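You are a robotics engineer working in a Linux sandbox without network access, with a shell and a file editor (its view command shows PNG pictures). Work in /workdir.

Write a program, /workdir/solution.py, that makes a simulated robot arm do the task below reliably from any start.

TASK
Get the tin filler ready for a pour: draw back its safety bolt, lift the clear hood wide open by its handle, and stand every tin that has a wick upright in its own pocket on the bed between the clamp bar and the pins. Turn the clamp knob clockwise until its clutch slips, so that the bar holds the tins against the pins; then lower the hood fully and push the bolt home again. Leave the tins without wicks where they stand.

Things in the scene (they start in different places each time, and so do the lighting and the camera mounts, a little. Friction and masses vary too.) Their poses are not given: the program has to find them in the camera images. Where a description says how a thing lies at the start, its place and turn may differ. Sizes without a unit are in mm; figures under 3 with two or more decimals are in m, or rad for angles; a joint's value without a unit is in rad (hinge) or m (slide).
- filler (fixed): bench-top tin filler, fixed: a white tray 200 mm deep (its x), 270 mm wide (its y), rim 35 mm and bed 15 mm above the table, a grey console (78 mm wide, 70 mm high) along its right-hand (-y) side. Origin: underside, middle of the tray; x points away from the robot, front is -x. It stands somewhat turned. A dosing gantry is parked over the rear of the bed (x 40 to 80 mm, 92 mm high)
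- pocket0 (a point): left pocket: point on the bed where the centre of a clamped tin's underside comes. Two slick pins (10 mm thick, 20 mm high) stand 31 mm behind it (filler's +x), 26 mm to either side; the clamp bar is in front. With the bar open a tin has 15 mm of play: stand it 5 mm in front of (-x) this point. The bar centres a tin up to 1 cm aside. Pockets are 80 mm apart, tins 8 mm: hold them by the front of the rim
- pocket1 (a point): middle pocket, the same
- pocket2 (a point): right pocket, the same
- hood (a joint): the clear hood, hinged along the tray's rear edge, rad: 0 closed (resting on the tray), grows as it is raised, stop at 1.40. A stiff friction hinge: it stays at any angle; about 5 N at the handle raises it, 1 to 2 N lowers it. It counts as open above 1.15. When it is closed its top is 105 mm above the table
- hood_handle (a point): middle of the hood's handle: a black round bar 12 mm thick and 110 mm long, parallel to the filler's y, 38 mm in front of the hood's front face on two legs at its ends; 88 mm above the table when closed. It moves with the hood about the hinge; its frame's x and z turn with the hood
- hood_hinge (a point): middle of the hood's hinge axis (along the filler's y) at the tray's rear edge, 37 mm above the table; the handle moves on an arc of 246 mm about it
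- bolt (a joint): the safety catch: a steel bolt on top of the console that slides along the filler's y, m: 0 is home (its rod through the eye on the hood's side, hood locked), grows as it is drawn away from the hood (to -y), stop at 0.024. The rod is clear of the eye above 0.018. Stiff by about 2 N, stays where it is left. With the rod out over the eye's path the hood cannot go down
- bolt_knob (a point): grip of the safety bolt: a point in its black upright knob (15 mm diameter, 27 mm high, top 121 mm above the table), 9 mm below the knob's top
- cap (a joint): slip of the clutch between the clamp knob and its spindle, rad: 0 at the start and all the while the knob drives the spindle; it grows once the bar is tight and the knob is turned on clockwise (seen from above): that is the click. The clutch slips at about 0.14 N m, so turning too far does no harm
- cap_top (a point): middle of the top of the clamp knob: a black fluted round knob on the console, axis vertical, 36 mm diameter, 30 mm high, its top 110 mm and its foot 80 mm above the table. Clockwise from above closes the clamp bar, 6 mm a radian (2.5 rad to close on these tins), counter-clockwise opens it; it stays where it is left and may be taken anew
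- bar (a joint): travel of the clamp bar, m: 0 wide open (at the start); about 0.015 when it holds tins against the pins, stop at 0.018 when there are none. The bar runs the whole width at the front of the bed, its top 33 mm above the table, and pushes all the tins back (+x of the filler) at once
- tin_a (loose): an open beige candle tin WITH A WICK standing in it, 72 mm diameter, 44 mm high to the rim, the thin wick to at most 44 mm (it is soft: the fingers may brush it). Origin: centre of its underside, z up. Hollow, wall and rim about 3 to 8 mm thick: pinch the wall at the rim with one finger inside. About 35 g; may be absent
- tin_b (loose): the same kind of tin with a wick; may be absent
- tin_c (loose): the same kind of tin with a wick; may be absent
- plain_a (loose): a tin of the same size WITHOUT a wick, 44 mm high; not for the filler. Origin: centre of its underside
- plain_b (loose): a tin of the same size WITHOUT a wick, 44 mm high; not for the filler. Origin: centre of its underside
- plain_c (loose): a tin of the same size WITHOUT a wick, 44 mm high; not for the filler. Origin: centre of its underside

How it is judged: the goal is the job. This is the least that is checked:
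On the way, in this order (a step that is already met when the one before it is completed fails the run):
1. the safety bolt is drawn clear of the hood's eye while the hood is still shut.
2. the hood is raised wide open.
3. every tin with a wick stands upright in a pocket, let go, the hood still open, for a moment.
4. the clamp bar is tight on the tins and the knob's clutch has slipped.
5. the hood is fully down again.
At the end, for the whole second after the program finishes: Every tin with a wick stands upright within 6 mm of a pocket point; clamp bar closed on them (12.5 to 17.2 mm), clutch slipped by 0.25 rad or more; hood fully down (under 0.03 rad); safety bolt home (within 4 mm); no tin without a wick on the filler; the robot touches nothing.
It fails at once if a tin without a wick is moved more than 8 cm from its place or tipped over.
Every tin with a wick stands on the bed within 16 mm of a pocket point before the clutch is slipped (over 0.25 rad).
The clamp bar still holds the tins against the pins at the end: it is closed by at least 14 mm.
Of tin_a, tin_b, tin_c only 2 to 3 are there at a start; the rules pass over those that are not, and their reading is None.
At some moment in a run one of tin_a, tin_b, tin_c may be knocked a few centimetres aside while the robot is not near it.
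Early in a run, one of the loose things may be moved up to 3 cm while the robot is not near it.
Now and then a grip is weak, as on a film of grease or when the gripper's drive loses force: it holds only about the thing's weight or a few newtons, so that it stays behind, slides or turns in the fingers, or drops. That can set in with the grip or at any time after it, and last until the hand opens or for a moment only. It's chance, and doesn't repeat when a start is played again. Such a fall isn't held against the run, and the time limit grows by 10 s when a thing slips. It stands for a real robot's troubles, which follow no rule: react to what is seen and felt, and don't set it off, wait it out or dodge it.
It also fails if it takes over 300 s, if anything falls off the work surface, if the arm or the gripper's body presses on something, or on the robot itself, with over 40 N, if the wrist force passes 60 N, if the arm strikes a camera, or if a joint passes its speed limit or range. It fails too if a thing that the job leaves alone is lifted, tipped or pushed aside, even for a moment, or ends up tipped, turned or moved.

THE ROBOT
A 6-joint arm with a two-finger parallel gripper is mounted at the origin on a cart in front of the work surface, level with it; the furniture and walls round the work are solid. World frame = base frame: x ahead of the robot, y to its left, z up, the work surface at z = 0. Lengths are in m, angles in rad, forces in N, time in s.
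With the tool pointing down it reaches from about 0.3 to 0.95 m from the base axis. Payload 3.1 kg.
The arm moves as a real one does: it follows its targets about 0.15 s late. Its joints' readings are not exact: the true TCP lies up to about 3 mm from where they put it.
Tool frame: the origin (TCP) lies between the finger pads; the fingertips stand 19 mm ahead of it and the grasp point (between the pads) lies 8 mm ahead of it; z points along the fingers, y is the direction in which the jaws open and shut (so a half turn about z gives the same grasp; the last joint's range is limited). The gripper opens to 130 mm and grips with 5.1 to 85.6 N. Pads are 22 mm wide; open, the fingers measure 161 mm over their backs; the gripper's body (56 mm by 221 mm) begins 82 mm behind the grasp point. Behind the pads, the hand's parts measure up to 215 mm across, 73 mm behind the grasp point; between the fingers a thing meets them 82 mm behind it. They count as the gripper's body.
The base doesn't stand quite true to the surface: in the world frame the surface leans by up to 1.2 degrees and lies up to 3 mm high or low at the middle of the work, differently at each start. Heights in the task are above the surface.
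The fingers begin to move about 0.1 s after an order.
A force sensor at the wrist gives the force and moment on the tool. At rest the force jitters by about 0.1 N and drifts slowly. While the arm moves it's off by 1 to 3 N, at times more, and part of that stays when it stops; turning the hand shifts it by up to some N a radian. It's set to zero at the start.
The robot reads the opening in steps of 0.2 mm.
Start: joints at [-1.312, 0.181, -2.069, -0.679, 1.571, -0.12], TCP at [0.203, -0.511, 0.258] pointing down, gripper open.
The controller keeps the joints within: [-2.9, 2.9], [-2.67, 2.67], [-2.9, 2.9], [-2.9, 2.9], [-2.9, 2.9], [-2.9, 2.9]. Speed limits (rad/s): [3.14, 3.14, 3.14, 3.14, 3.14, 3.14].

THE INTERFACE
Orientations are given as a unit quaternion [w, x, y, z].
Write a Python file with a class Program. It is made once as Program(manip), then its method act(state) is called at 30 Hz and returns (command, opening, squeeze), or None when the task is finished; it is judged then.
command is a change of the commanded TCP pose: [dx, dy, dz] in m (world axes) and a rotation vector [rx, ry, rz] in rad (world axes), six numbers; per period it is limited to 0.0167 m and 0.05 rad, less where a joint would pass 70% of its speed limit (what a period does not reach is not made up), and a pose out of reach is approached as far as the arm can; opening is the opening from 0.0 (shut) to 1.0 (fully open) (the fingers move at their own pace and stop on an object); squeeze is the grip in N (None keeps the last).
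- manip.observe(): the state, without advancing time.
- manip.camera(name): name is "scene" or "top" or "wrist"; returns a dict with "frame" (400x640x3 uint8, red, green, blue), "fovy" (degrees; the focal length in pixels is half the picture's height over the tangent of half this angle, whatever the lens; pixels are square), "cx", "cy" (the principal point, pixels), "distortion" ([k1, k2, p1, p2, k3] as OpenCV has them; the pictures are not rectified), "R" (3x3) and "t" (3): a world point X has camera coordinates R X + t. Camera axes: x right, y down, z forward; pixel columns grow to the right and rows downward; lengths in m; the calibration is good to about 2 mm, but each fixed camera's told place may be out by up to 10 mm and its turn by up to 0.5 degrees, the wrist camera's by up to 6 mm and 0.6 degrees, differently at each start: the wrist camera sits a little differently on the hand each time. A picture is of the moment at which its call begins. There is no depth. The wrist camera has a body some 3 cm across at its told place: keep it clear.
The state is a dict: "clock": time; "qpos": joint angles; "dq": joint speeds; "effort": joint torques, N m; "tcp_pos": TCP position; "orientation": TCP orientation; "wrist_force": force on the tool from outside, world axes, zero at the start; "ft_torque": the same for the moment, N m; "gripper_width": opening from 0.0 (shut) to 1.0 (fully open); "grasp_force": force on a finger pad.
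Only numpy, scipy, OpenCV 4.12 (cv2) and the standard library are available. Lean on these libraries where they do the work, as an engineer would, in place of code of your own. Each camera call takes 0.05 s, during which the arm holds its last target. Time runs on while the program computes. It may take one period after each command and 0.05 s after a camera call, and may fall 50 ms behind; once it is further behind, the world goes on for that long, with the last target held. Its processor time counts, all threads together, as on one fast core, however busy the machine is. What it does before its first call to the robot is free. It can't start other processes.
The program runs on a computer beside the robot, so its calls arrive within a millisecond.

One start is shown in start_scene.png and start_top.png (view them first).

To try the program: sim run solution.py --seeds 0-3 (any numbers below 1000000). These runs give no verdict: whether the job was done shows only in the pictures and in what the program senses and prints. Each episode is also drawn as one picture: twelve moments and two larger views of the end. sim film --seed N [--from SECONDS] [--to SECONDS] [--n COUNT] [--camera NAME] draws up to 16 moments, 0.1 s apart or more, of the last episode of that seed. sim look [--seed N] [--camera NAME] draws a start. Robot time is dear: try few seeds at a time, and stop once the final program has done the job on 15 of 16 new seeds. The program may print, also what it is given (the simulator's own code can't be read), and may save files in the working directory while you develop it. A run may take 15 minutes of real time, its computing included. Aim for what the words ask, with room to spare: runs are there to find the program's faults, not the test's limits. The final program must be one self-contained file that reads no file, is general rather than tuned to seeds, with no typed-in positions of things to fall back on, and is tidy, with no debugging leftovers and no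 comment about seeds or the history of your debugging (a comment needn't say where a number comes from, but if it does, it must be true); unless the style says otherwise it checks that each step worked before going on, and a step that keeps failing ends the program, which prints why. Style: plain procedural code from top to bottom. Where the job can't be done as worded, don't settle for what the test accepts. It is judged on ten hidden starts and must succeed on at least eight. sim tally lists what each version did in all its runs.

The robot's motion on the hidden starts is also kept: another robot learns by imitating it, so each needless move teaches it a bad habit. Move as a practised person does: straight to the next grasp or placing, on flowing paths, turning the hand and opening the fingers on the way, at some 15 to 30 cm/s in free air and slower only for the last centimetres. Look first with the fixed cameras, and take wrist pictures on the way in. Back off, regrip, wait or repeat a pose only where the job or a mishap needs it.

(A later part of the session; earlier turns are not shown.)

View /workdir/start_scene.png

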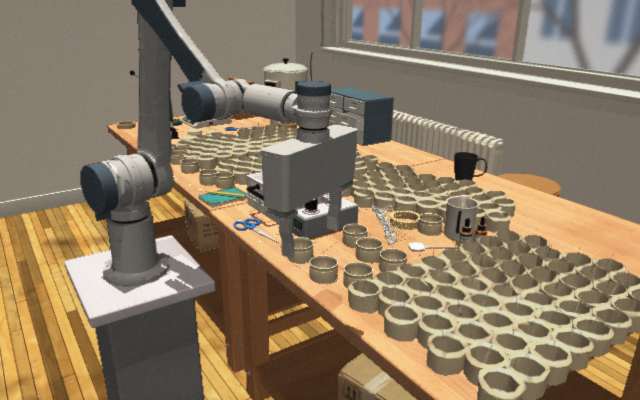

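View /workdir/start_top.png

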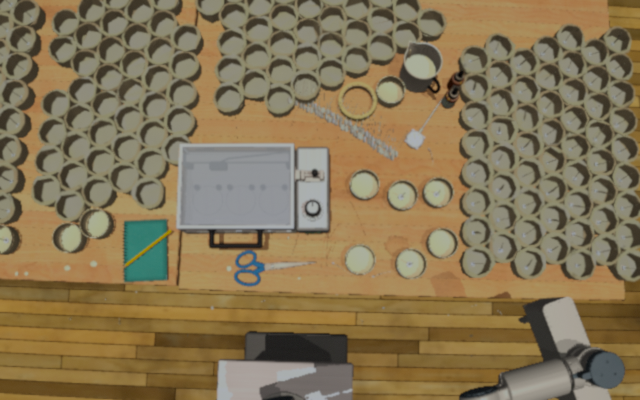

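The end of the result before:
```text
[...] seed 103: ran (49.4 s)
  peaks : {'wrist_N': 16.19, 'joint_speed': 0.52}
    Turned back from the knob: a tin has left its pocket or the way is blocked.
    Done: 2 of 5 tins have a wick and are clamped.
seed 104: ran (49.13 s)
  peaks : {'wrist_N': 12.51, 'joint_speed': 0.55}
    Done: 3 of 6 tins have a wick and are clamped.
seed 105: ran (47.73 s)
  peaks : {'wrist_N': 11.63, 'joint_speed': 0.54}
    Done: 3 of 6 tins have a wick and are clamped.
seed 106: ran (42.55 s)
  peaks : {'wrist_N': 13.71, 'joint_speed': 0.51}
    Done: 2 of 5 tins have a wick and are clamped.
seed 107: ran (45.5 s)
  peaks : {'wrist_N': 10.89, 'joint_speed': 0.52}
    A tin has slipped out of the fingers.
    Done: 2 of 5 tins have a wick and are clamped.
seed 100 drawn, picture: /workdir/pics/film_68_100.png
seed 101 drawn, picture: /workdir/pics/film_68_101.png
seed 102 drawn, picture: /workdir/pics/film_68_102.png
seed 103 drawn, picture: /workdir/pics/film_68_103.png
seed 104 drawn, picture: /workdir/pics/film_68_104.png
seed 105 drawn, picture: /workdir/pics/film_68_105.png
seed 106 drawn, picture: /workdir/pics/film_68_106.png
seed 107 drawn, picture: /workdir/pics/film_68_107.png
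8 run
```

```bash
cd /workdir && sim run solution.py --seeds 108-115 | sed 's/(forces smoothed.*limit)//' | grep -v printed:; ls pics | tail -20
```

```text
seed 108: ran (49.6 s)
  peaks : {'wrist_N': 16.02, 'joint_speed': 0.55}
    Done: 3 of 6 tins have a wick and are clamped.
seed 109: ran (44.73 s)
  peaks : {'wrist_N': 19.0, 'joint_speed': 0.52}
    A tin was not where it had been seen.
    Done: 2 of 5 tins have a wick and are clamped.
seed 110: ran (47.98 s)
  peaks : {'wrist_N': 17.18, 'joint_speed': 0.52}
    A tin has slipped out of the fingers.
    A tin has slipped out of the fingers.
    Done: 2 of 5 tins have a wick and are clamped.
seed 111: ran (42.22 s)
  peaks : {'wrist_N': 10.59, 'joint_speed': 0.52}
    Done: 2 of 5 tins have a wick and are clamped.
seed 112: ran (49.27 s)
  peaks : {'wrist_N': 10.34, 'joint_speed': 0.55}
    Done: 3 of 6 tins have a wick and are clamped.
seed 113: ran (49.53 s)
  peaks : {'wrist_N': 16.01, 'joint_speed': 0.55}
    Done: 3 of 6 tins have a wick and are clamped.
seed 114: ran (51.88 s)
  peaks : {'wrist_N': 10.91, 'joint_speed': 0.55}
    A tin has slipped out of the fingers.
    Done: 3 of 6 tins have a wick and are clamped.
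seed 115: ran (49.23 s)
  peaks : {'wrist_N': 10.87, 'joint_speed': 0.55}
    Done: 3 of 6 tins have a wick and are clamped.
seed 108 drawn, picture: /workdir/pics/film_76_108.png
seed 109 drawn, picture: /workdir/pics/film_76_109.png
seed 110 drawn, picture: /workdir/pics/film_76_110.png
seed 111 drawn, picture: /workdir/pics/film_76_111.png
seed 112 drawn, picture: /workdir/pics/film_76_112.png
seed 113 drawn, picture: /workdir/pics/film_76_113.png
seed 114 drawn, picture: /workdir/pics/film_76_114.png
seed 115 drawn, picture: /workdir/pics/film_76_115.png
8 run
film_68_100.png
film_68_101.png
film_68_102.png
film_68_103.png
film_68_104.png
film_68_105.png
film_68_106.png
film_68_107.png
film_76_108.png
film_76_109.png
film_76_110.png
film_76_111.png
film_76_112.png
film_76_113.png
film_76_114.png
film_76_115.png
look_1.png
part_0_0.png
part_1_0.png
part_2_0.png
```

```bash
cd /workdir && python3 -c "
import cv2,numpy as np,glob
for g in range(4):
    r=[]
    for s in range(100+4*g,104+4*g):
        im=cv2.imread(glob.glob(f'pics/film_*_{s}.png')[0])[-450:].copy()
        cv2.putText(im,str(s),(10,70),0,1.2,(0,0,255),3); r.append(im)
    cv2.imwrite(f'/tmp/end{g}.png',np.vstack(r))
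"; sim tally | tail -30; wc -l solution.py; grep -n -i -E 'seed|debug|open\(|imwrite|print\(' solution.py
```

View /tmp/end0.png

View /tmp/end1.png

View /tmp/end2.png

View /tmp/end3.png

```text
versions 1-5: 24 runs
version 6, dev.py: 2 runs, on seeds 2-3; peak wrist force 17 N, highest fall 1 mm
version 7, dev.py: 8 runs, on seeds 4-11; peak wrist force 21 N, highest fall 2 mm
version 8, dev.py: 1 runs, on seeds 6; peak wrist force 12 N, highest fall 0 mm
version 9, dev.py: 8 runs, on seeds 12-19; peak wrist force 35 N, highest fall 99 mm
version 10, dev.py: 1 runs, on seeds 17; peak wrist force 18 N, highest fall 0 mm
version 11, dev.py: 1 runs, on seeds 15; peak wrist force 19 N, highest fall 2 mm
version 12, dev.py: 8 runs, on seeds 20-27; peak wrist force 19 N, highest fall 1 mm
version 13, dev.py: 3 runs, on seeds 28-30; peak wrist force 36 N, highest fall 2 mm
version 14, dev.py: 2 runs, on seeds 28-29; peak wrist force 25 N, highest fall 2 mm
version 15, dev.py: 1 runs, on seeds 15; peak wrist force 14 N, highest fall 20 mm
version 16, dev.py: 1 runs, on seeds 28; peak wrist force 14 N, highest fall 0 mm
version 17, solution.py as it stands: 16 runs, on seeds 100-115; peak wrist force 19 N, highest fall 6 mm
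1101 solution.py
778:        print("The bolt is not yet at the end of its stroke.")
843:        print("The hood is not yet at the end of its swing.")
944:        print("A tin has slipped out of the fingers.")
1002:            print("A tin was not where it had been seen.")
1052:        print("The knob has not yet turned far enough.")
1077:            print("Turned back from the knob: a tin has left its pocket or the way is blocked.")
1085:        print(f"Done: {sum(map(has_wick, job.tins))} of {len(job.tins)} tins have a wick and are clamped.")
1087:        print("Stopped:", reason)
```

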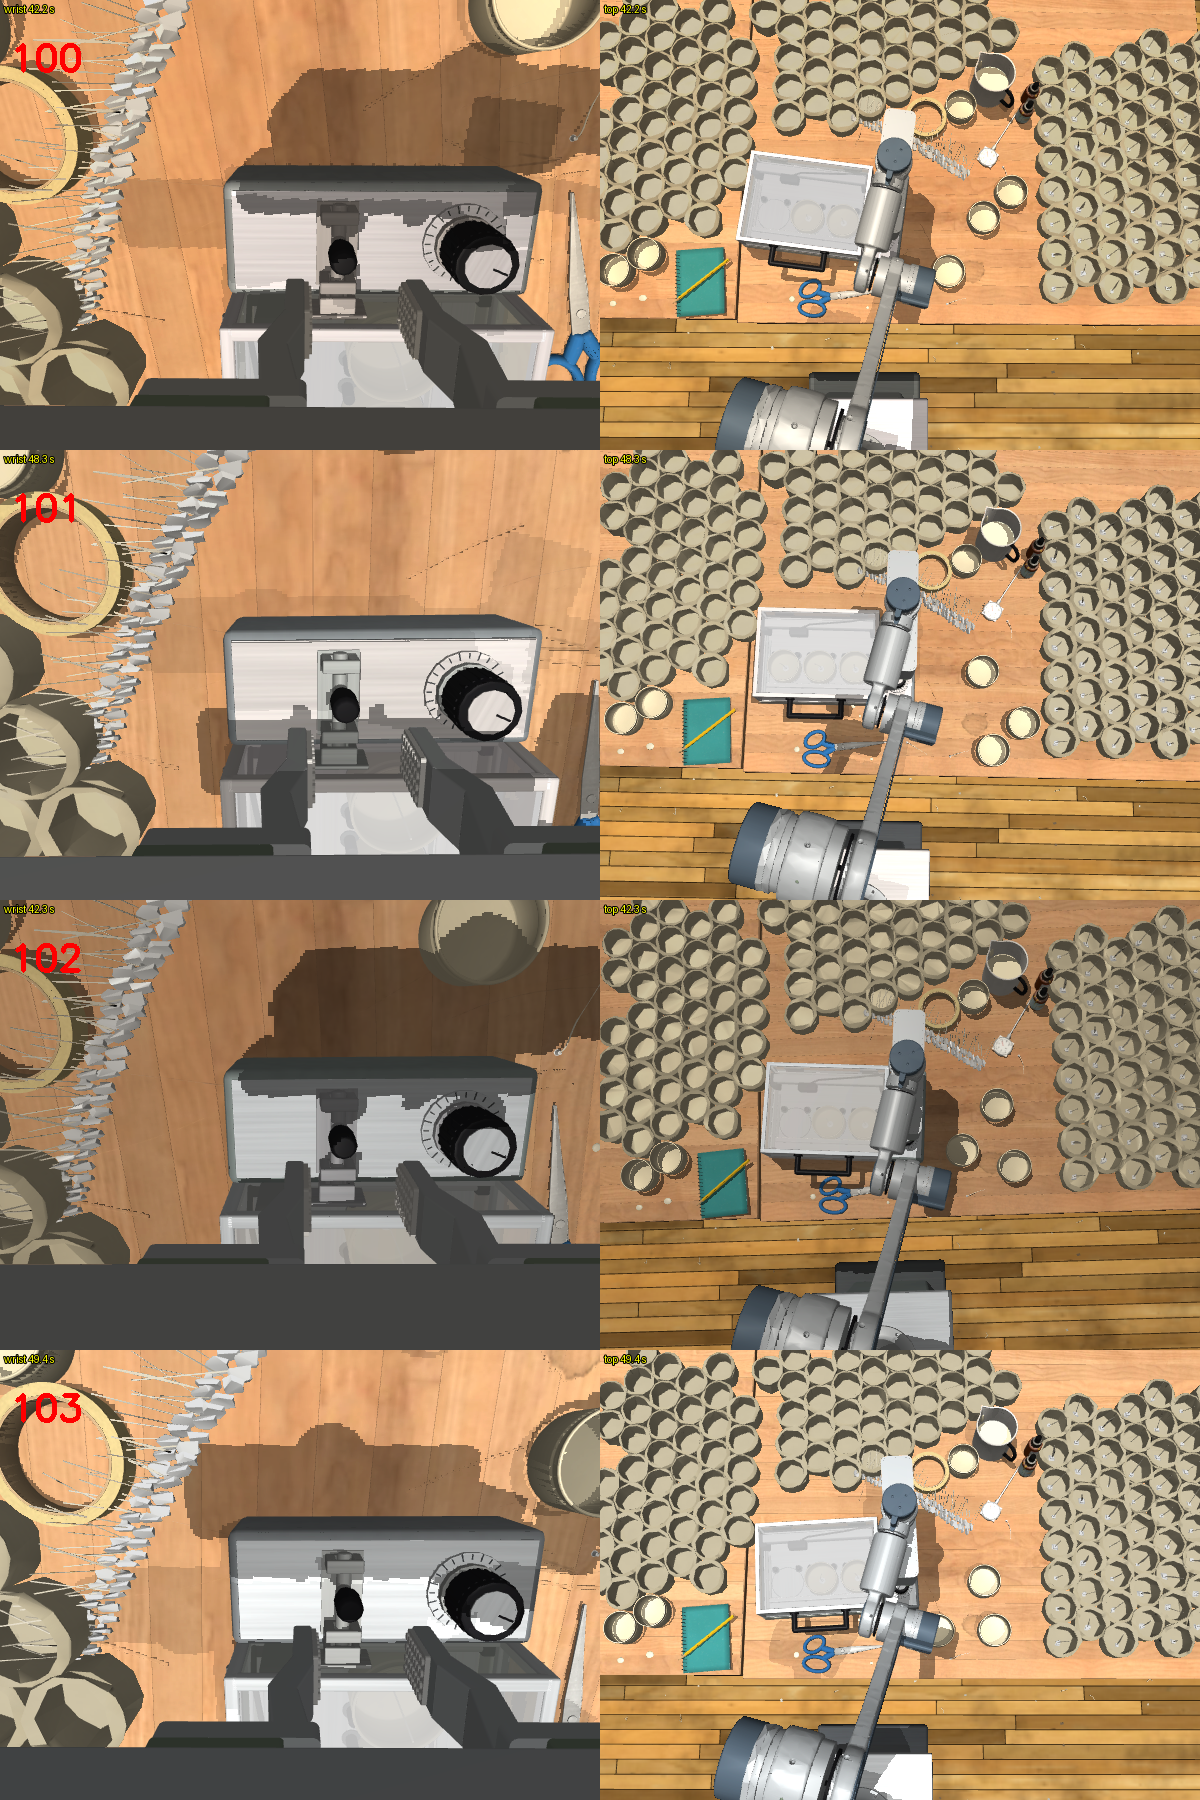

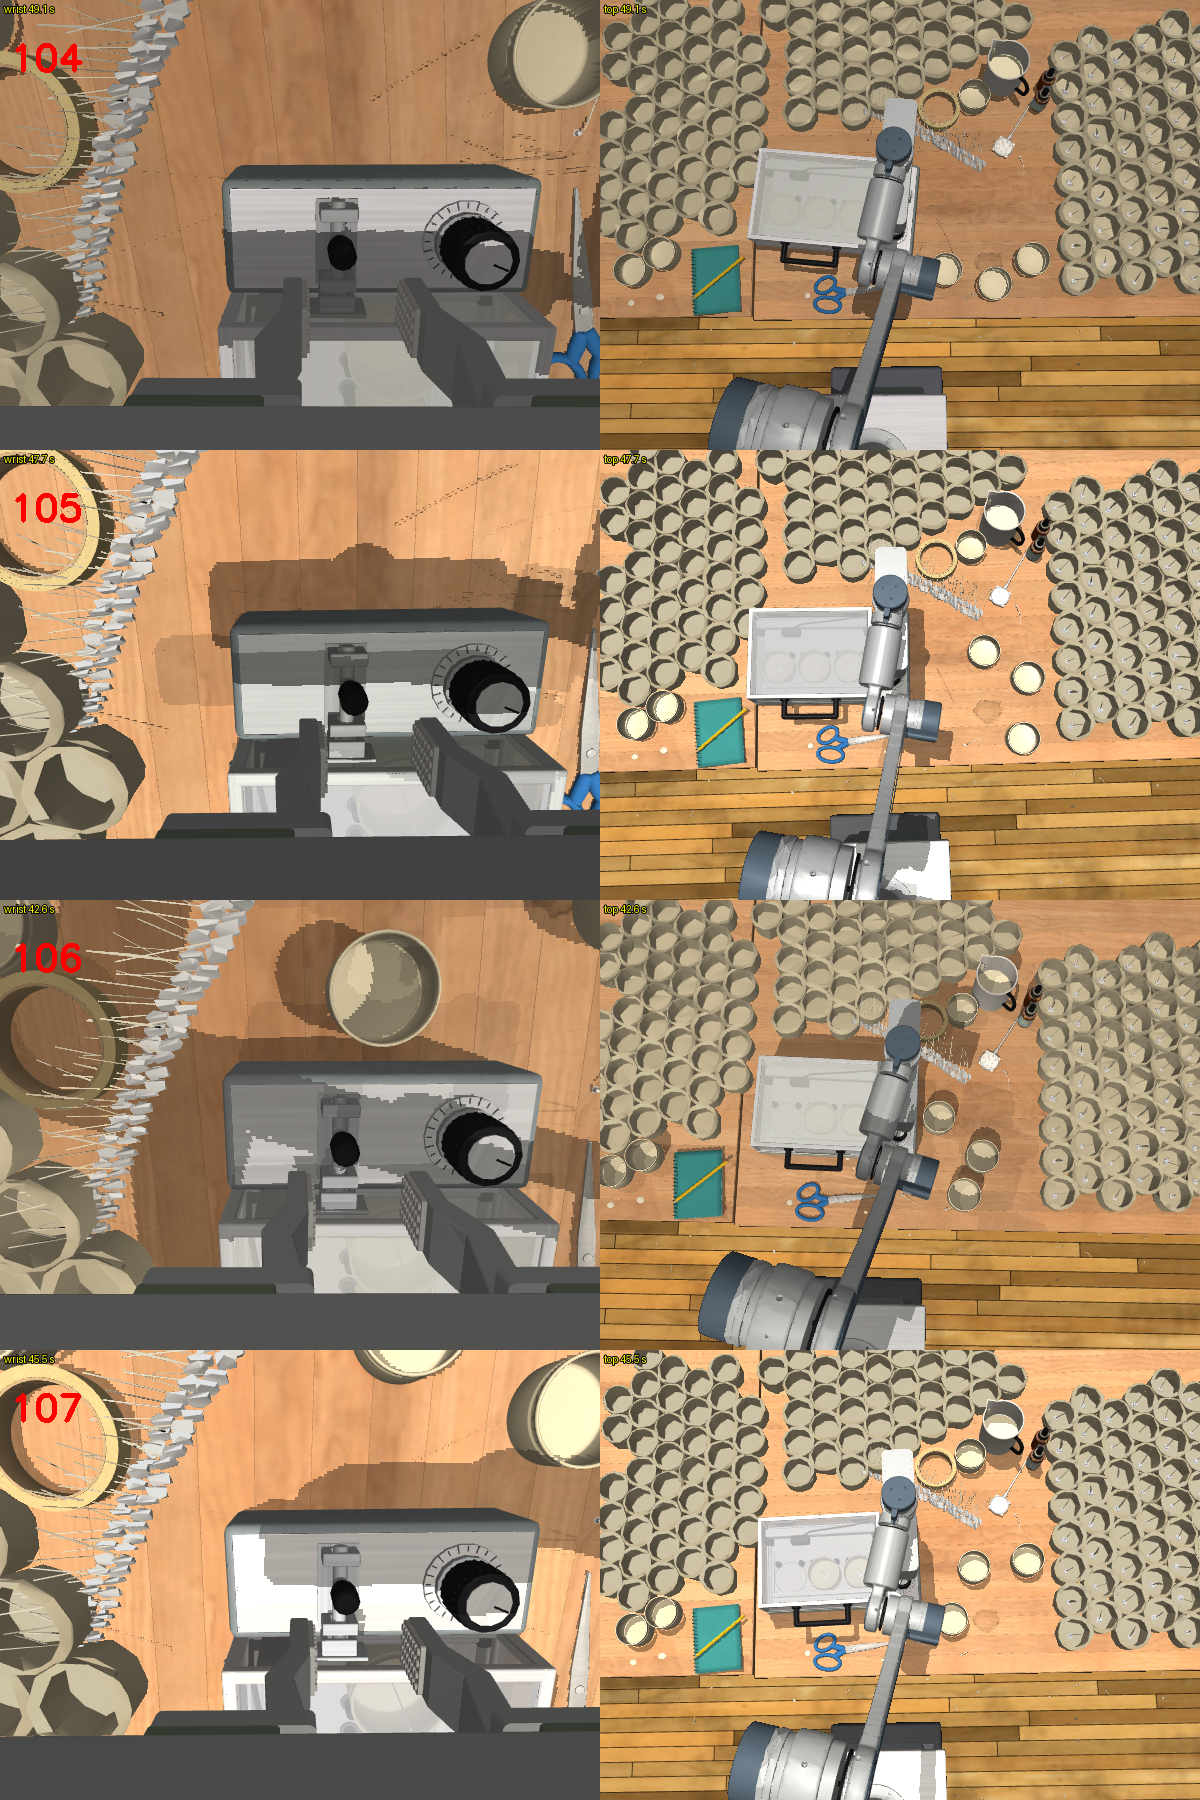

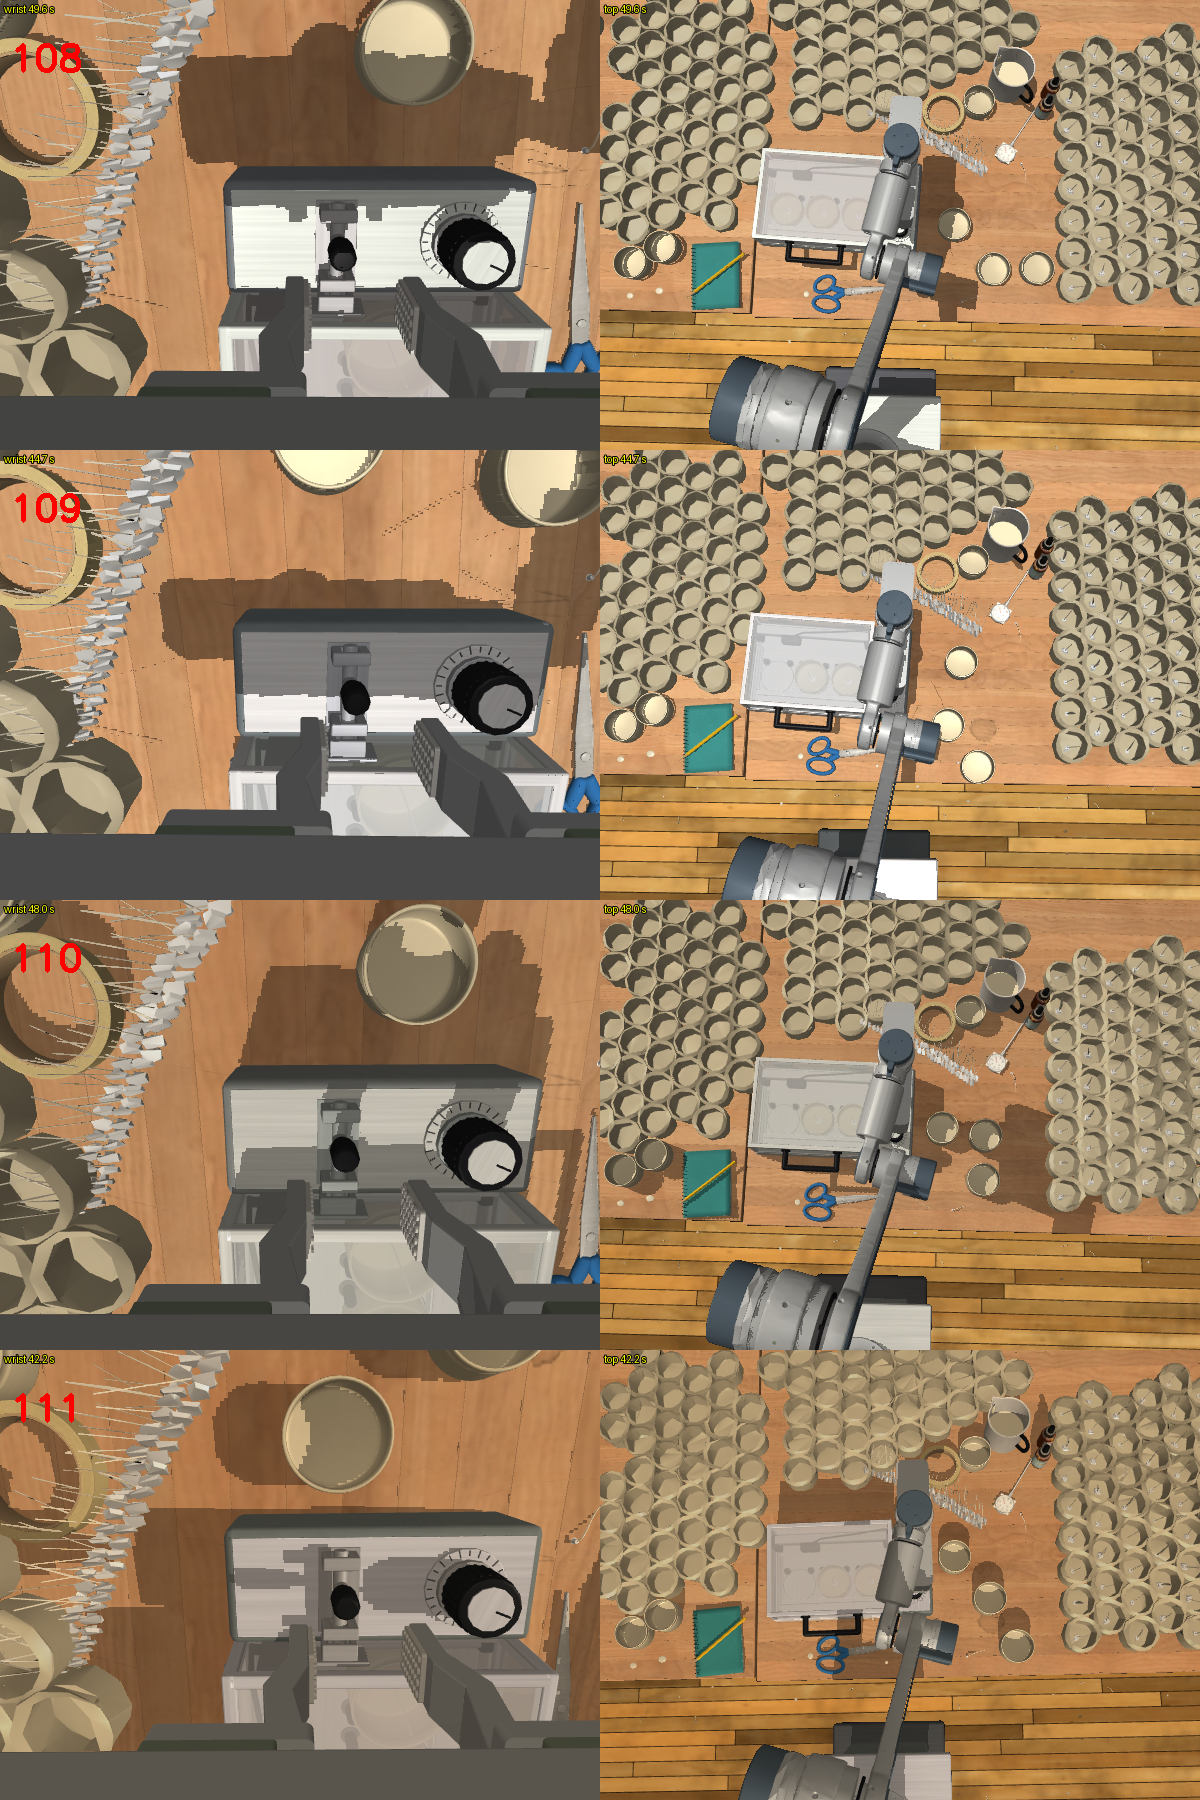

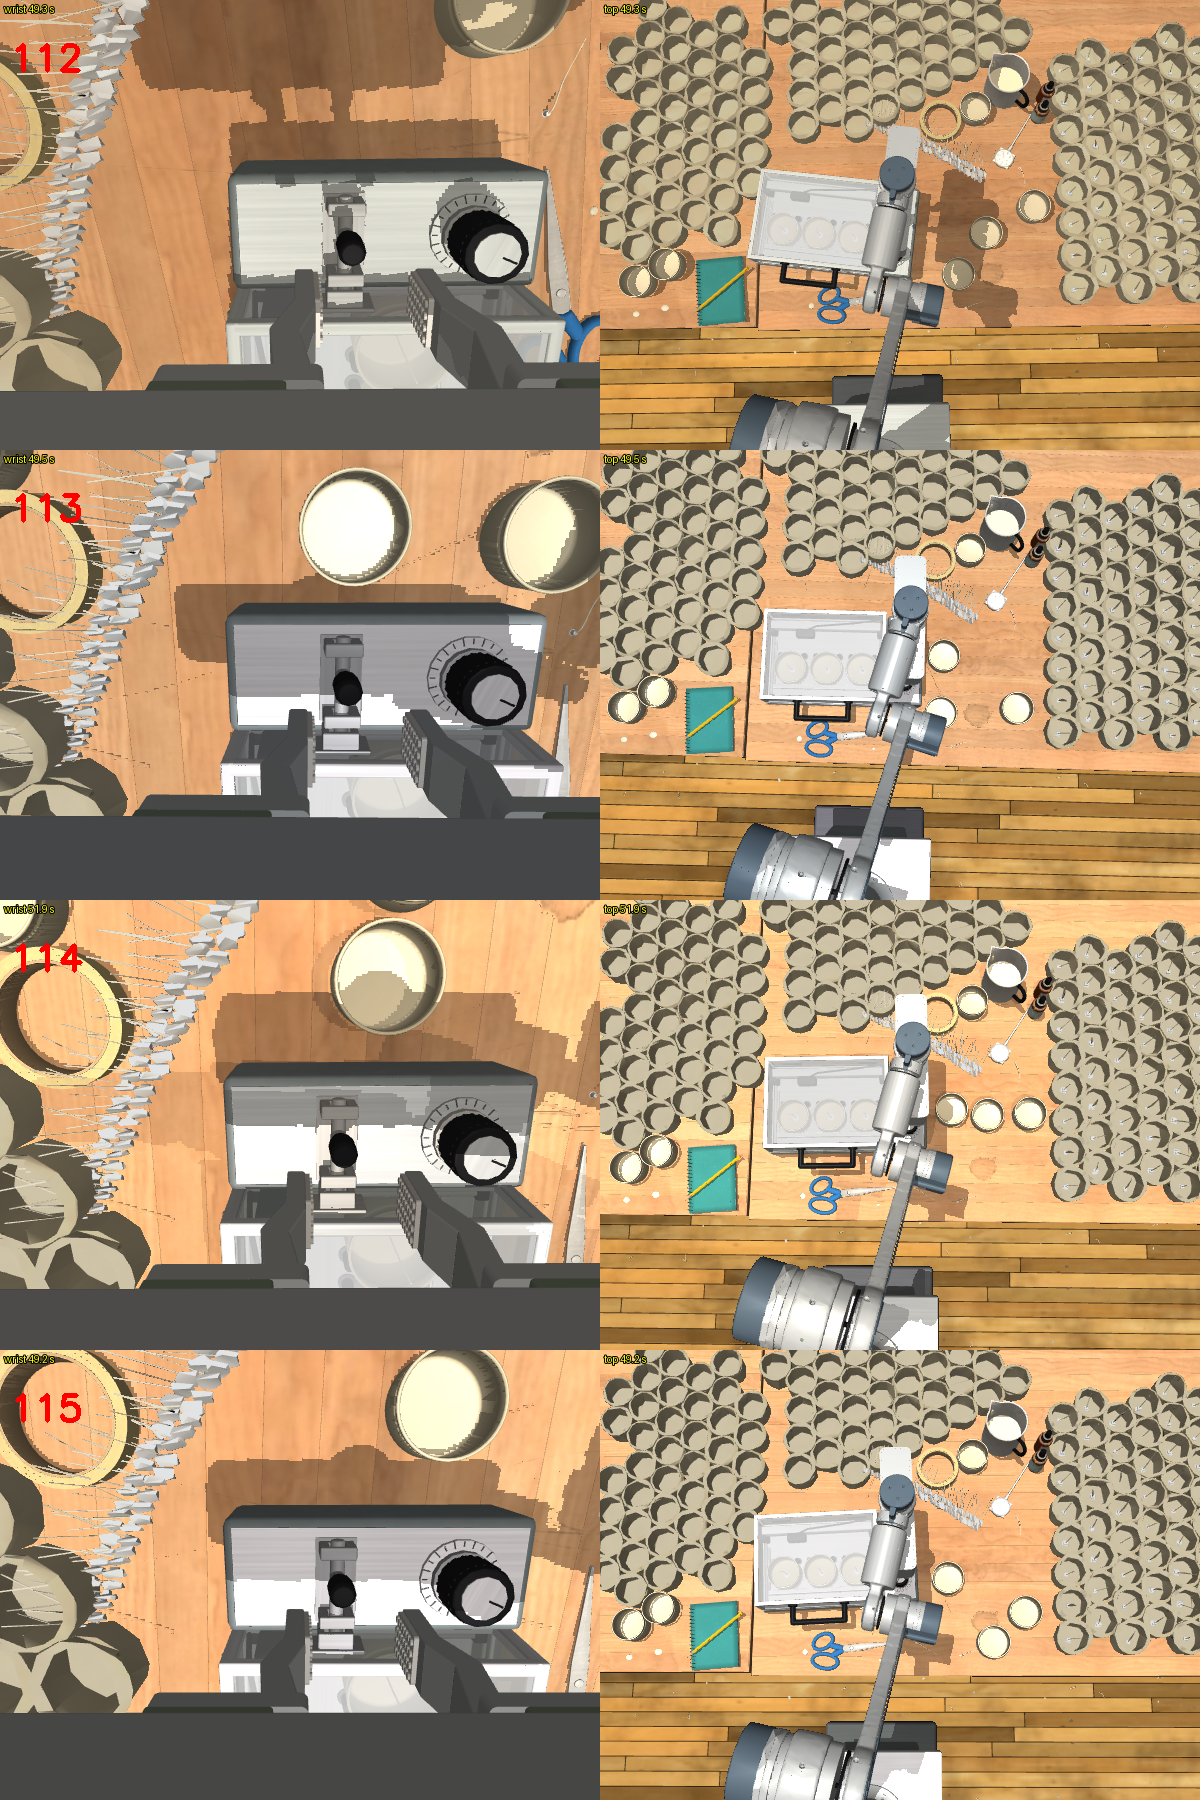

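```bash
cd /workdir && python3 -c "
import cv2,numpy as np,glob
T=[]
for s in range(100,116):
    im=cv2.imread(glob.glob(f'pics/film_*_{s}.png')[0])[-450:][150:270,735:895]
    g=cv2.cvtColor(cv2.resize(im,None,fx=2.5,fy=2.5,interpolation=cv2.INTER_CUBIC),cv2.COLOR_BGR2GRAY)
    m=np.median(g[110:220,80:280]); g=np.clip(128+(g-m)*6,0,255).astype('uint8')
    cv2.putText(g,str(s),(150,60),0,1,255,2);T.append(g)
cv2.imwrite('/tmp/beds.png',np.vstack([np.hstack(T[i:i+4]) for i in range(0,16,4)]))
"; sim film --seed 103 --from 18 --to 33 --n 16 --camera top; sim film --seed 110 --from 11 --to 28 --n 16 --camera wrist
```

View /tmp/beds.png

```text
picture: /workdir/pics/part_3_103.png
picture: /workdir/pics/part_4_110.png
```

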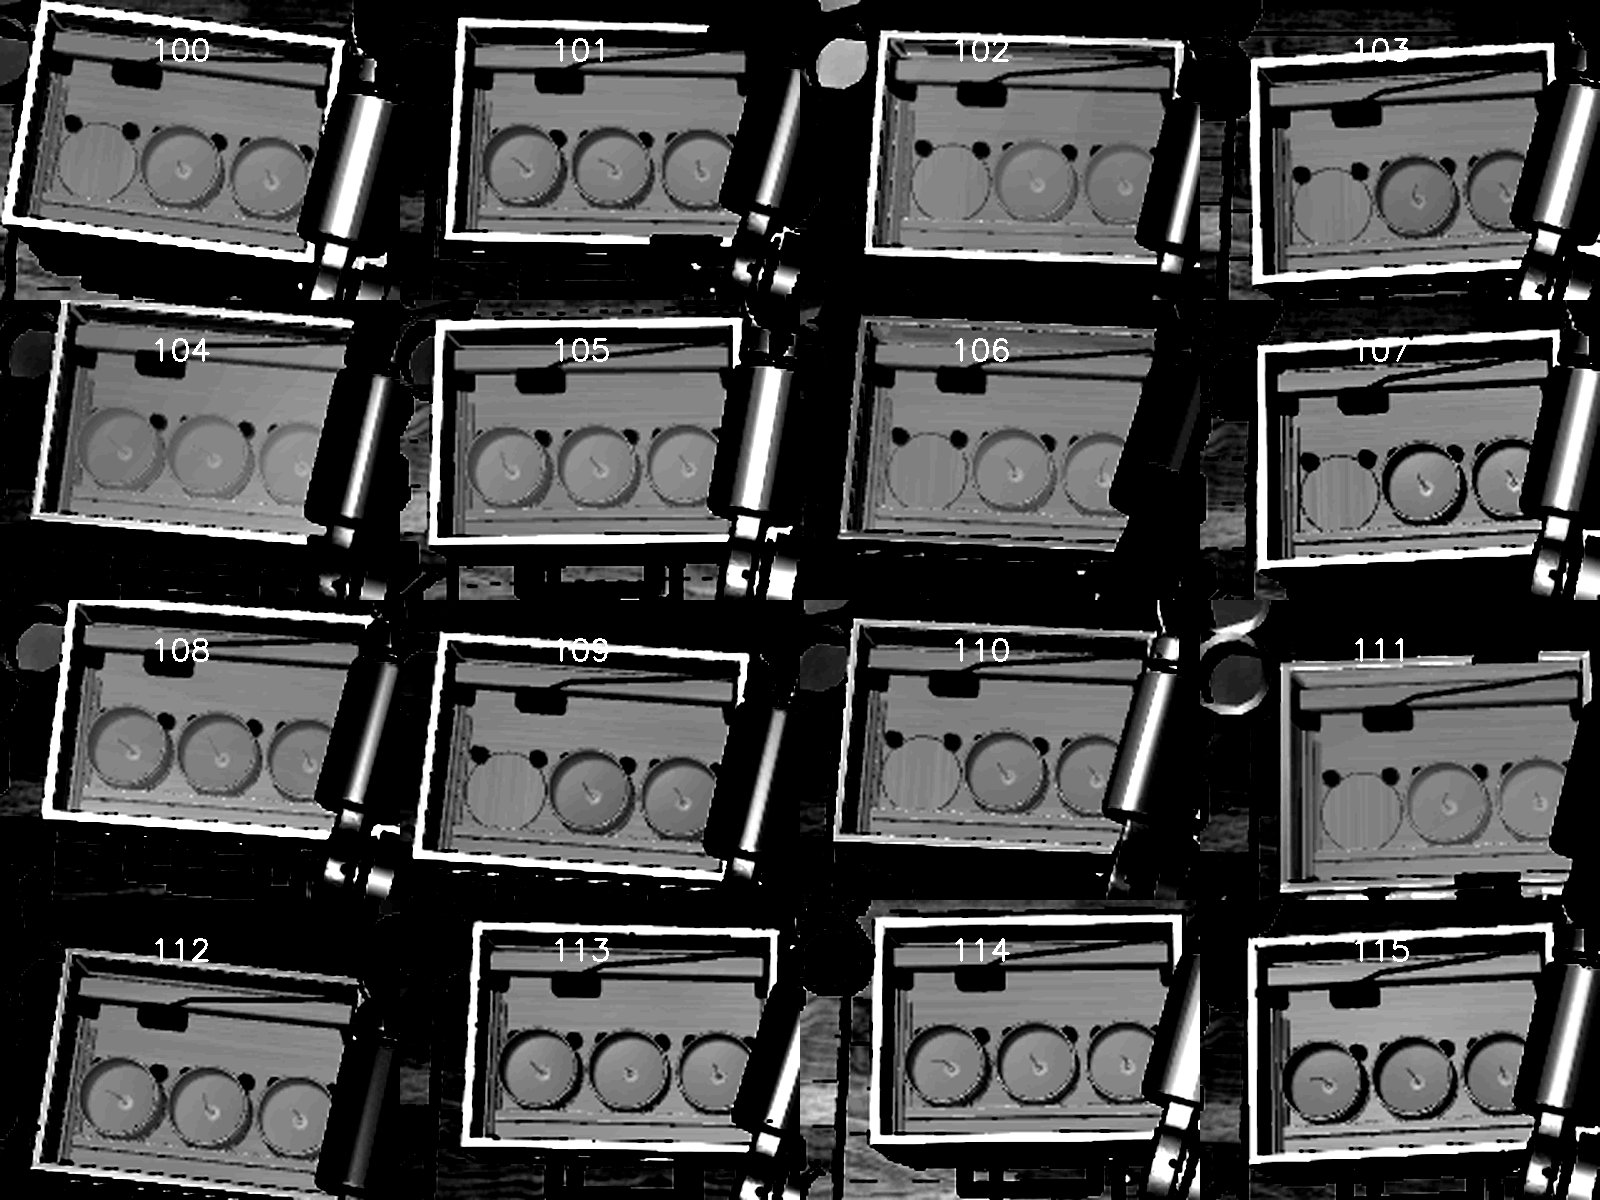

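View /workdir/pics/part_3_103.png

View /workdir/pics/part_4_110.png

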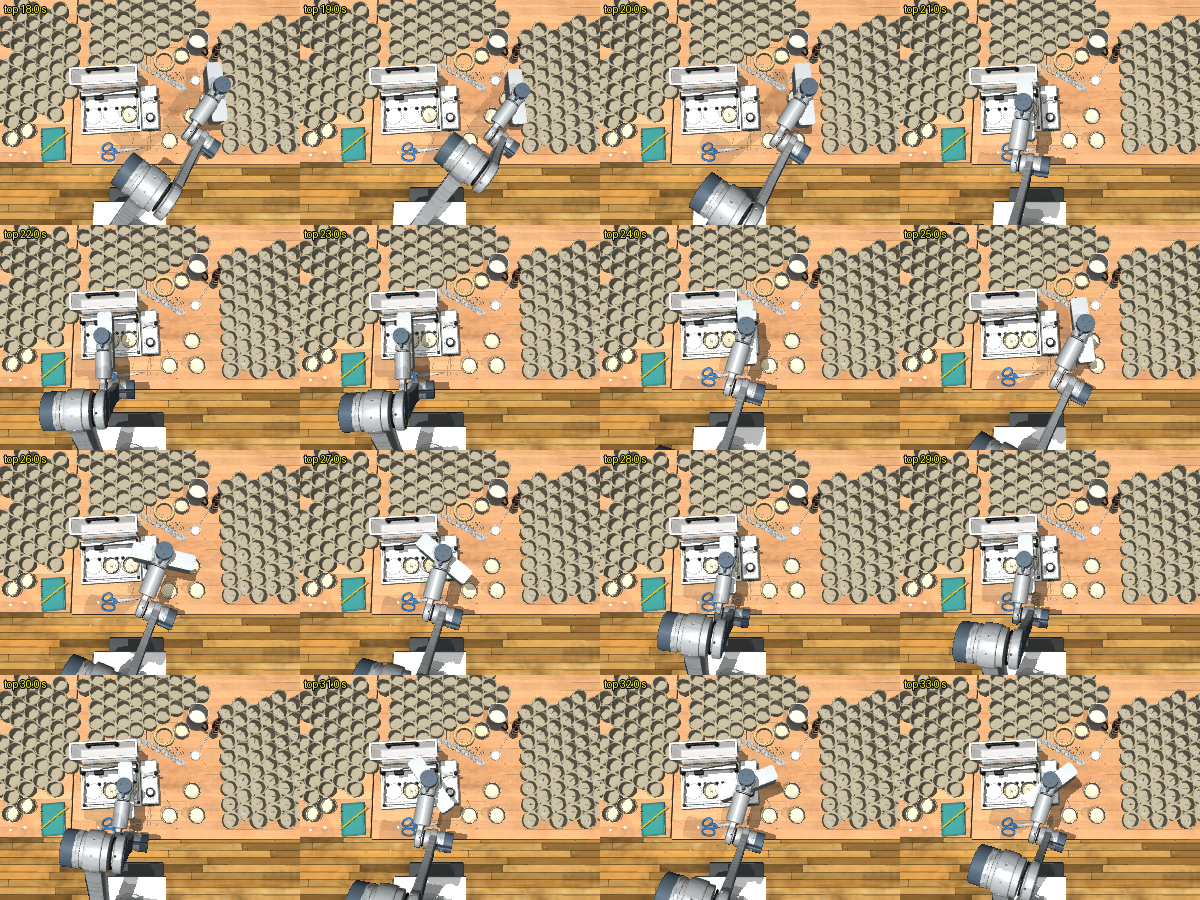

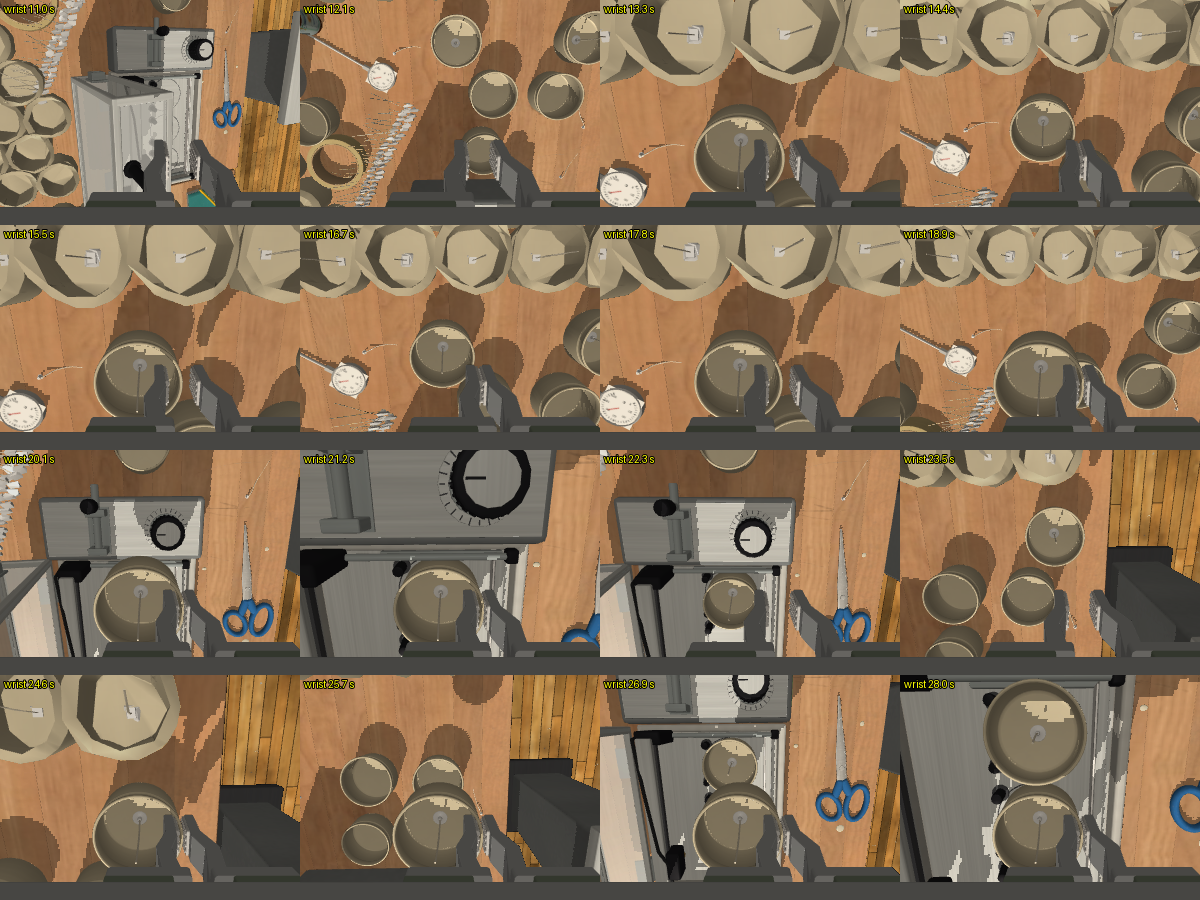

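```bash
cd /workdir && sim film --seed 103 --from 16 --to 31 --n 16 --camera wrist; sed -n 880,1101p solution.py
```

View /workdir/pics/part_5_103.png

```text
picture: /workdir/pics/part_5_103.png
    side = choose_side(job, tin)[0]
    started, planned = job.state["clock"], tin.rim

    def grasp():
        pinch = to_local(job.filler, tin.rim) - WALL_RADIUS * turn(side * Z)[:, 0] - 0.001 * Z
        return hand_pose(job, pinch, JAWS_ALONG_X + side)

    def look():
        see_tins(job, wrist_view(job))
        if not has_wick(tin) or pocket_of(job, tin) is not None:
            return True
        return length(tin.rim - planned) > 0.008 and abs(choose_side(job, tin)[0] - side) > 0.25

    def last_look():
        before = tin.rim
        return look() or tin.seen < started or length((tin.rim - before)[:2]) > 0.008

    way = way_to(job, grasp(), 0.11)
    looks = [(0.2, look), (0.12, look), (0.05, last_look)] if length(job.pose[:3] - grasp()[:3]) > 0.01 else []
    arrived = yield from travel(job, way, grasp, looks, 0.020)
    if not arrived:
        tin.lost = tin.seen < started
        return False
    job.held = np.array([0, -WALL_RADIUS, -0.001])
    return 0.001 < (yield from grip(job, 15)) < 0.012


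def place_tin(job, tin, stand):
    """Carries the held tin to its stand on the bed, sets it down, lets go and looks at it."""
    slid, slack = False, 0

    def goal():
        return hand_pose(job, stand + job.held[[1, 0, 2]] + TIN_HEIGHT * Z)

    def look():
        seen = see_tin_in_hand(job, slid)
        if seen is not None:
            job.held = np.r_[seen[:2], max(seen[2], job.held[2])]
        job.tare = job.force.copy()

    def dropped():
        return jaw_gap(job) < 0.001 or slack > 4

    def down_or_dropped():
        nonlocal slid, slack
        slid = slid or job.state["grasp_force"] < 0.4 * job.squeeze
        slack = slack + 1 if job.state["grasp_force"] < 0.01 else 0
        if not slack:
            tin.rim = np.r_[(job.state["tcp_pos"] + tool_axes(job.state) @ job.held)[:2], TIN_HEIGHT]
        return dropped() or (length(tcp_local(job) - stand) < 0.1 and load(job)[2] > 5)

    near = on_bed(tcp_local(job)) and abs(tcp_local(job)[1] - stand[1]) < 0.045
    height = 0.095 if near else 0.125 if on_bed(tcp_local(job)) else CARRY_HEIGHT
    lifted, above = at_height(job, job.pose, height), at_height(job, goal(), height)
    overlap = TIN_RADIUS + 0.004 - length(to_local(job.filler, tin.rim)[:2] - BOLT_TAIL)
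    way = [lifted]
    if overlap > 0:
        sidestep = np.r_[-1.3 * overlap * axes(job.filler)[:, 1], 0, 0, 0]
        way = [raised(job.pose, 0.012) + sidestep, lifted + sidestep]
    yield from travel(job, [*way, *past_hood(job, way[-1], above), above, goal()], goal,
                      [(min(0.09, height - 0.06), look)], stop=down_or_dropped, end_speed=0.025, radius=0.04)
    yield from settle(job)
    fell = dropped()
    if fell:
        print("A tin has slipped out of the fingers.")
    yield from release(job, 0.018)
    seen = None if fell else see_tin_in_hand(job, slid)
    tin.lost, tin.misses = seen is None, 0
    if tin.lost:
        see_tins(job, wrist_view(job))
    else:
        tin.rim = job.state["tcp_pos"] + tool_axes(job.state) @ seen


def search_tin(job, tin):
    """Looks down from higher up for a tin that was dropped or knocked, or whose wick is in doubt."""
    last = to_local(job.filler, tin.rim)
    if not tin.lost:
        tin.signs, tin.inspected = [], True
    for dx, dy in ((-0.02, 0.08), (-0.06, 0.19), (-0.06, -0.05), (-0.02, 0.3)):
        y = last[1] + dy
        vantage = hand_pose(job, [np.clip(last[0] + dx, -0.15, GATE[0] if y > -0.27 else 0.06), y, 0.22])
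        lifted = at_height(job, job.pose, max(tcp_local(job)[2], 0.18))
        yield from travel(job, [lifted, *past_hood(job, lifted, vantage), vantage], end_speed=0.2)
        yield from settle(job, 0.004)
        see_tins(job, wrist_view(job), margin=0.25)
        if tin.signs and not tin.lost:
            return
        if tin.seen < 0 and tin.misses > 1:     # a false mark in the top picture
            job.tins = [t for t in job.tins if t is not tin]
            return
    raise StepFailed("a tin has fallen over or cannot be found")


def doubtful_tins(job):
    """The tins taken for plain on too little evidence, the likeliest to have a wick first."""
    wicks = sum(has_wick(tin) for tin in job.tins)
    plain = sorted((tin for tin in job.tins if not has_wick(tin) and not tin.inspected),
                   key=lambda tin: -max(tin.signs, default=1))
    return [tin for tin in plain if wicks < 2 or (wicks < len(POCKETS) and max(tin.signs, default=1) > 0.8)]


def load_tins(job):
    """Stands every tin with a wick in a pocket, each in the nearest free one."""
    for _ in range(4 * TRIES):
        waiting = [tin for tin in job.tins if has_wick(tin) and pocket_of(job, tin) is None]
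        wanted = [tin for tin in waiting if tin.lost] if waiting else doubtful_tins(job)
        if wanted:
            yield from search_tin(job, wanted[0])
            continue
        if not waiting:
            return
        strays = [tin for tin in waiting if on_bed(to_local(job.filler, tin.rim))]
        tin = min(strays or waiting, key=lambda t: choose_side(job, t)[1] + length(t.rim - job.filler[:3]))
        taken = [to_local(job.filler, t.rim) for t in job.tins if t is not tin]
        free = [stand for stand in STANDS if min(length((taken - stand)[:, :2])) > 2 * TIN_RADIUS]
        if not free:
            raise StepFailed("no pocket is free for a tin")
        stand = min(free, key=lambda s: length(to_world(job.filler, s) - tin.rim))
        if (yield from pick_tin(job, tin)):
            yield from place_tin(job, tin, stand)
        else:
            print("A tin was not where it had been seen.")
            yield from release(job, 0.020)
    raise StepFailed("the tins will not all stand in their pockets")


# ---------------------------------------------------------------- the clamp

def tins_loaded(job):
    return all(pocket_of(job, tin) is not None for tin in job.tins if has_wick(tin))


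def knob_pose(job):
    """The hand on the knob, turned well counter-clockwise so that one stroke closes the clamp."""
    return hand_pose(job, KNOB - 0.003 * Z, 0.65 - job.filler[5])


def reach_knob(job):
    """Goes to the knob, looking at the bed on the way; False if a tin has left its pocket."""
    def look():
        view = wrist_view(job)
        see_filler(job, view)
        see_tins(job, view)
        return not tins_loaded(job)

    return (yield from travel(job, way_to(job, knob_pose(job), 0.06), lambda: knob_pose(job),
                              [(d, look) for d in (0.24, 0.16, 0.09, 0.025)], 0.056))


def close_clamp(job):
    """Turns the knob clockwise until its pointer has gone further than the bar alone would allow."""
    def side_load():
        """The load beyond what turning the hand does to the sensor's zero."""
        return load(job) - np.clip(load(job), -3, 3)

    yield from settle(job, 0.004)
    turned, pointer = 0.0, see_pointer(job, wrist_view(job))
    for attempt in range(TRIES):
        stroke = CLAMP_TURN - turned
        if attempt:
            yield from travel(job, [knob_pose(job) - [0, 0, 0, 0, 0, turned]], end_speed=0.2)
        if (yield from grip(job, 28)) > 0.03:
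            # The bar meets the tins gently; at speed it would drive them deeper between the pins.
            yield from travel(job, [job.pose - [0, 0, 0, 0, 0, stroke]], give=side_load,
                              end_speed=0.5 * TURN_LENGTH, slow_for=1.05 * TURN_LENGTH)
            yield from settle(job, 0)
        yield from release(job, 0.056)
        before, pointer = pointer, see_pointer(job, wrist_view(job))
        turned += stroke / 2 + wrap(before - pointer - stroke / 2)
        if turned > CLAMP_TURN - 0.35:
            return
        print("The knob has not yet turned far enough.")
    raise StepFailed("the clamp knob does not turn far enough")


def check_clamped(job):
    """Looks whether the bar has pushed the tins back against the pins."""
    for rim, sign, _ in measure_tins(job, wrist_view(job), (-0.13, -0.15), (0.07, 0.15), BED):
        if (sign or 0) > 1 and min(length((to_local(job.filler, rim) - POCKETS)[:, :2])) > 0.008:
            raise StepFailed("the clamp does not hold a tin against its pins")


# ---------------------------------------------------------------- the job

def do_job(job):
    try:
        top = make_view(job.manip.camera("top"))
        find_filler(job, top)
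        find_tins(job, top)
        calibrate_mount(job)
        yield from draw_bolt(job)
        yield from swing_hood(job, HOOD_STOP)
        for _ in range(TRIES):
            yield from load_tins(job)
            if (yield from reach_knob(job)):
                break
            print("Turned back from the knob: a tin has left its pocket or the way is blocked.")
        else:
            raise StepFailed("the knob cannot be reached with all tins in their pockets")
        yield from close_clamp(job)
        yield from swing_hood(job, 0.0, [(0.17, lambda: check_clamped(job))])
        yield from slide_bolt(job, 0.0)
        yield from travel(job, [raised(job.pose, 0.06)], end_speed=0.2)
        yield from settle(job)
        print(f"Done: {sum(map(has_wick, job.tins))} of {len(job.tins)} tins have a wick and are clamped.")
    except StepFailed as reason:
        print("Stopped:", reason)


class Program:
    def __init__(self, manip):
        self.job = SimpleNamespace(
            manip=manip, state=None, previous=None, mount=None, lag=0.006,
            pose=START_POSE.copy(), opening=FULL_OPENING, squeeze=20, force=np.zeros(3), tare=np.zeros(3),
            filler=None, filler_spread=None, filler_seen=False, bolt=0.0, hood=0.0,
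            tins=[], stock=[], held=None)
        self.commands = do_job(self.job)

    def act(self, state):
        self.job.previous, self.job.state = self.job.state or state, state
        return next(self.commands, None)
```

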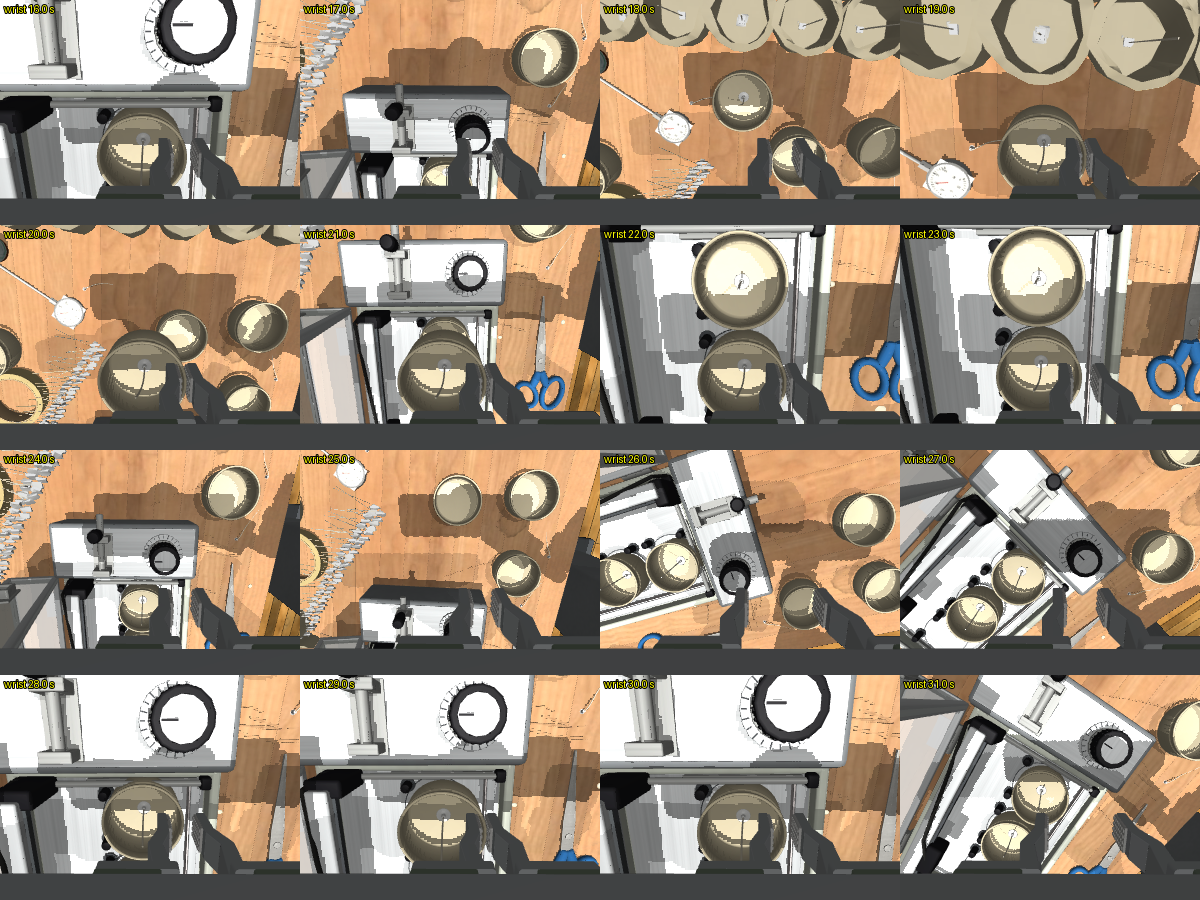

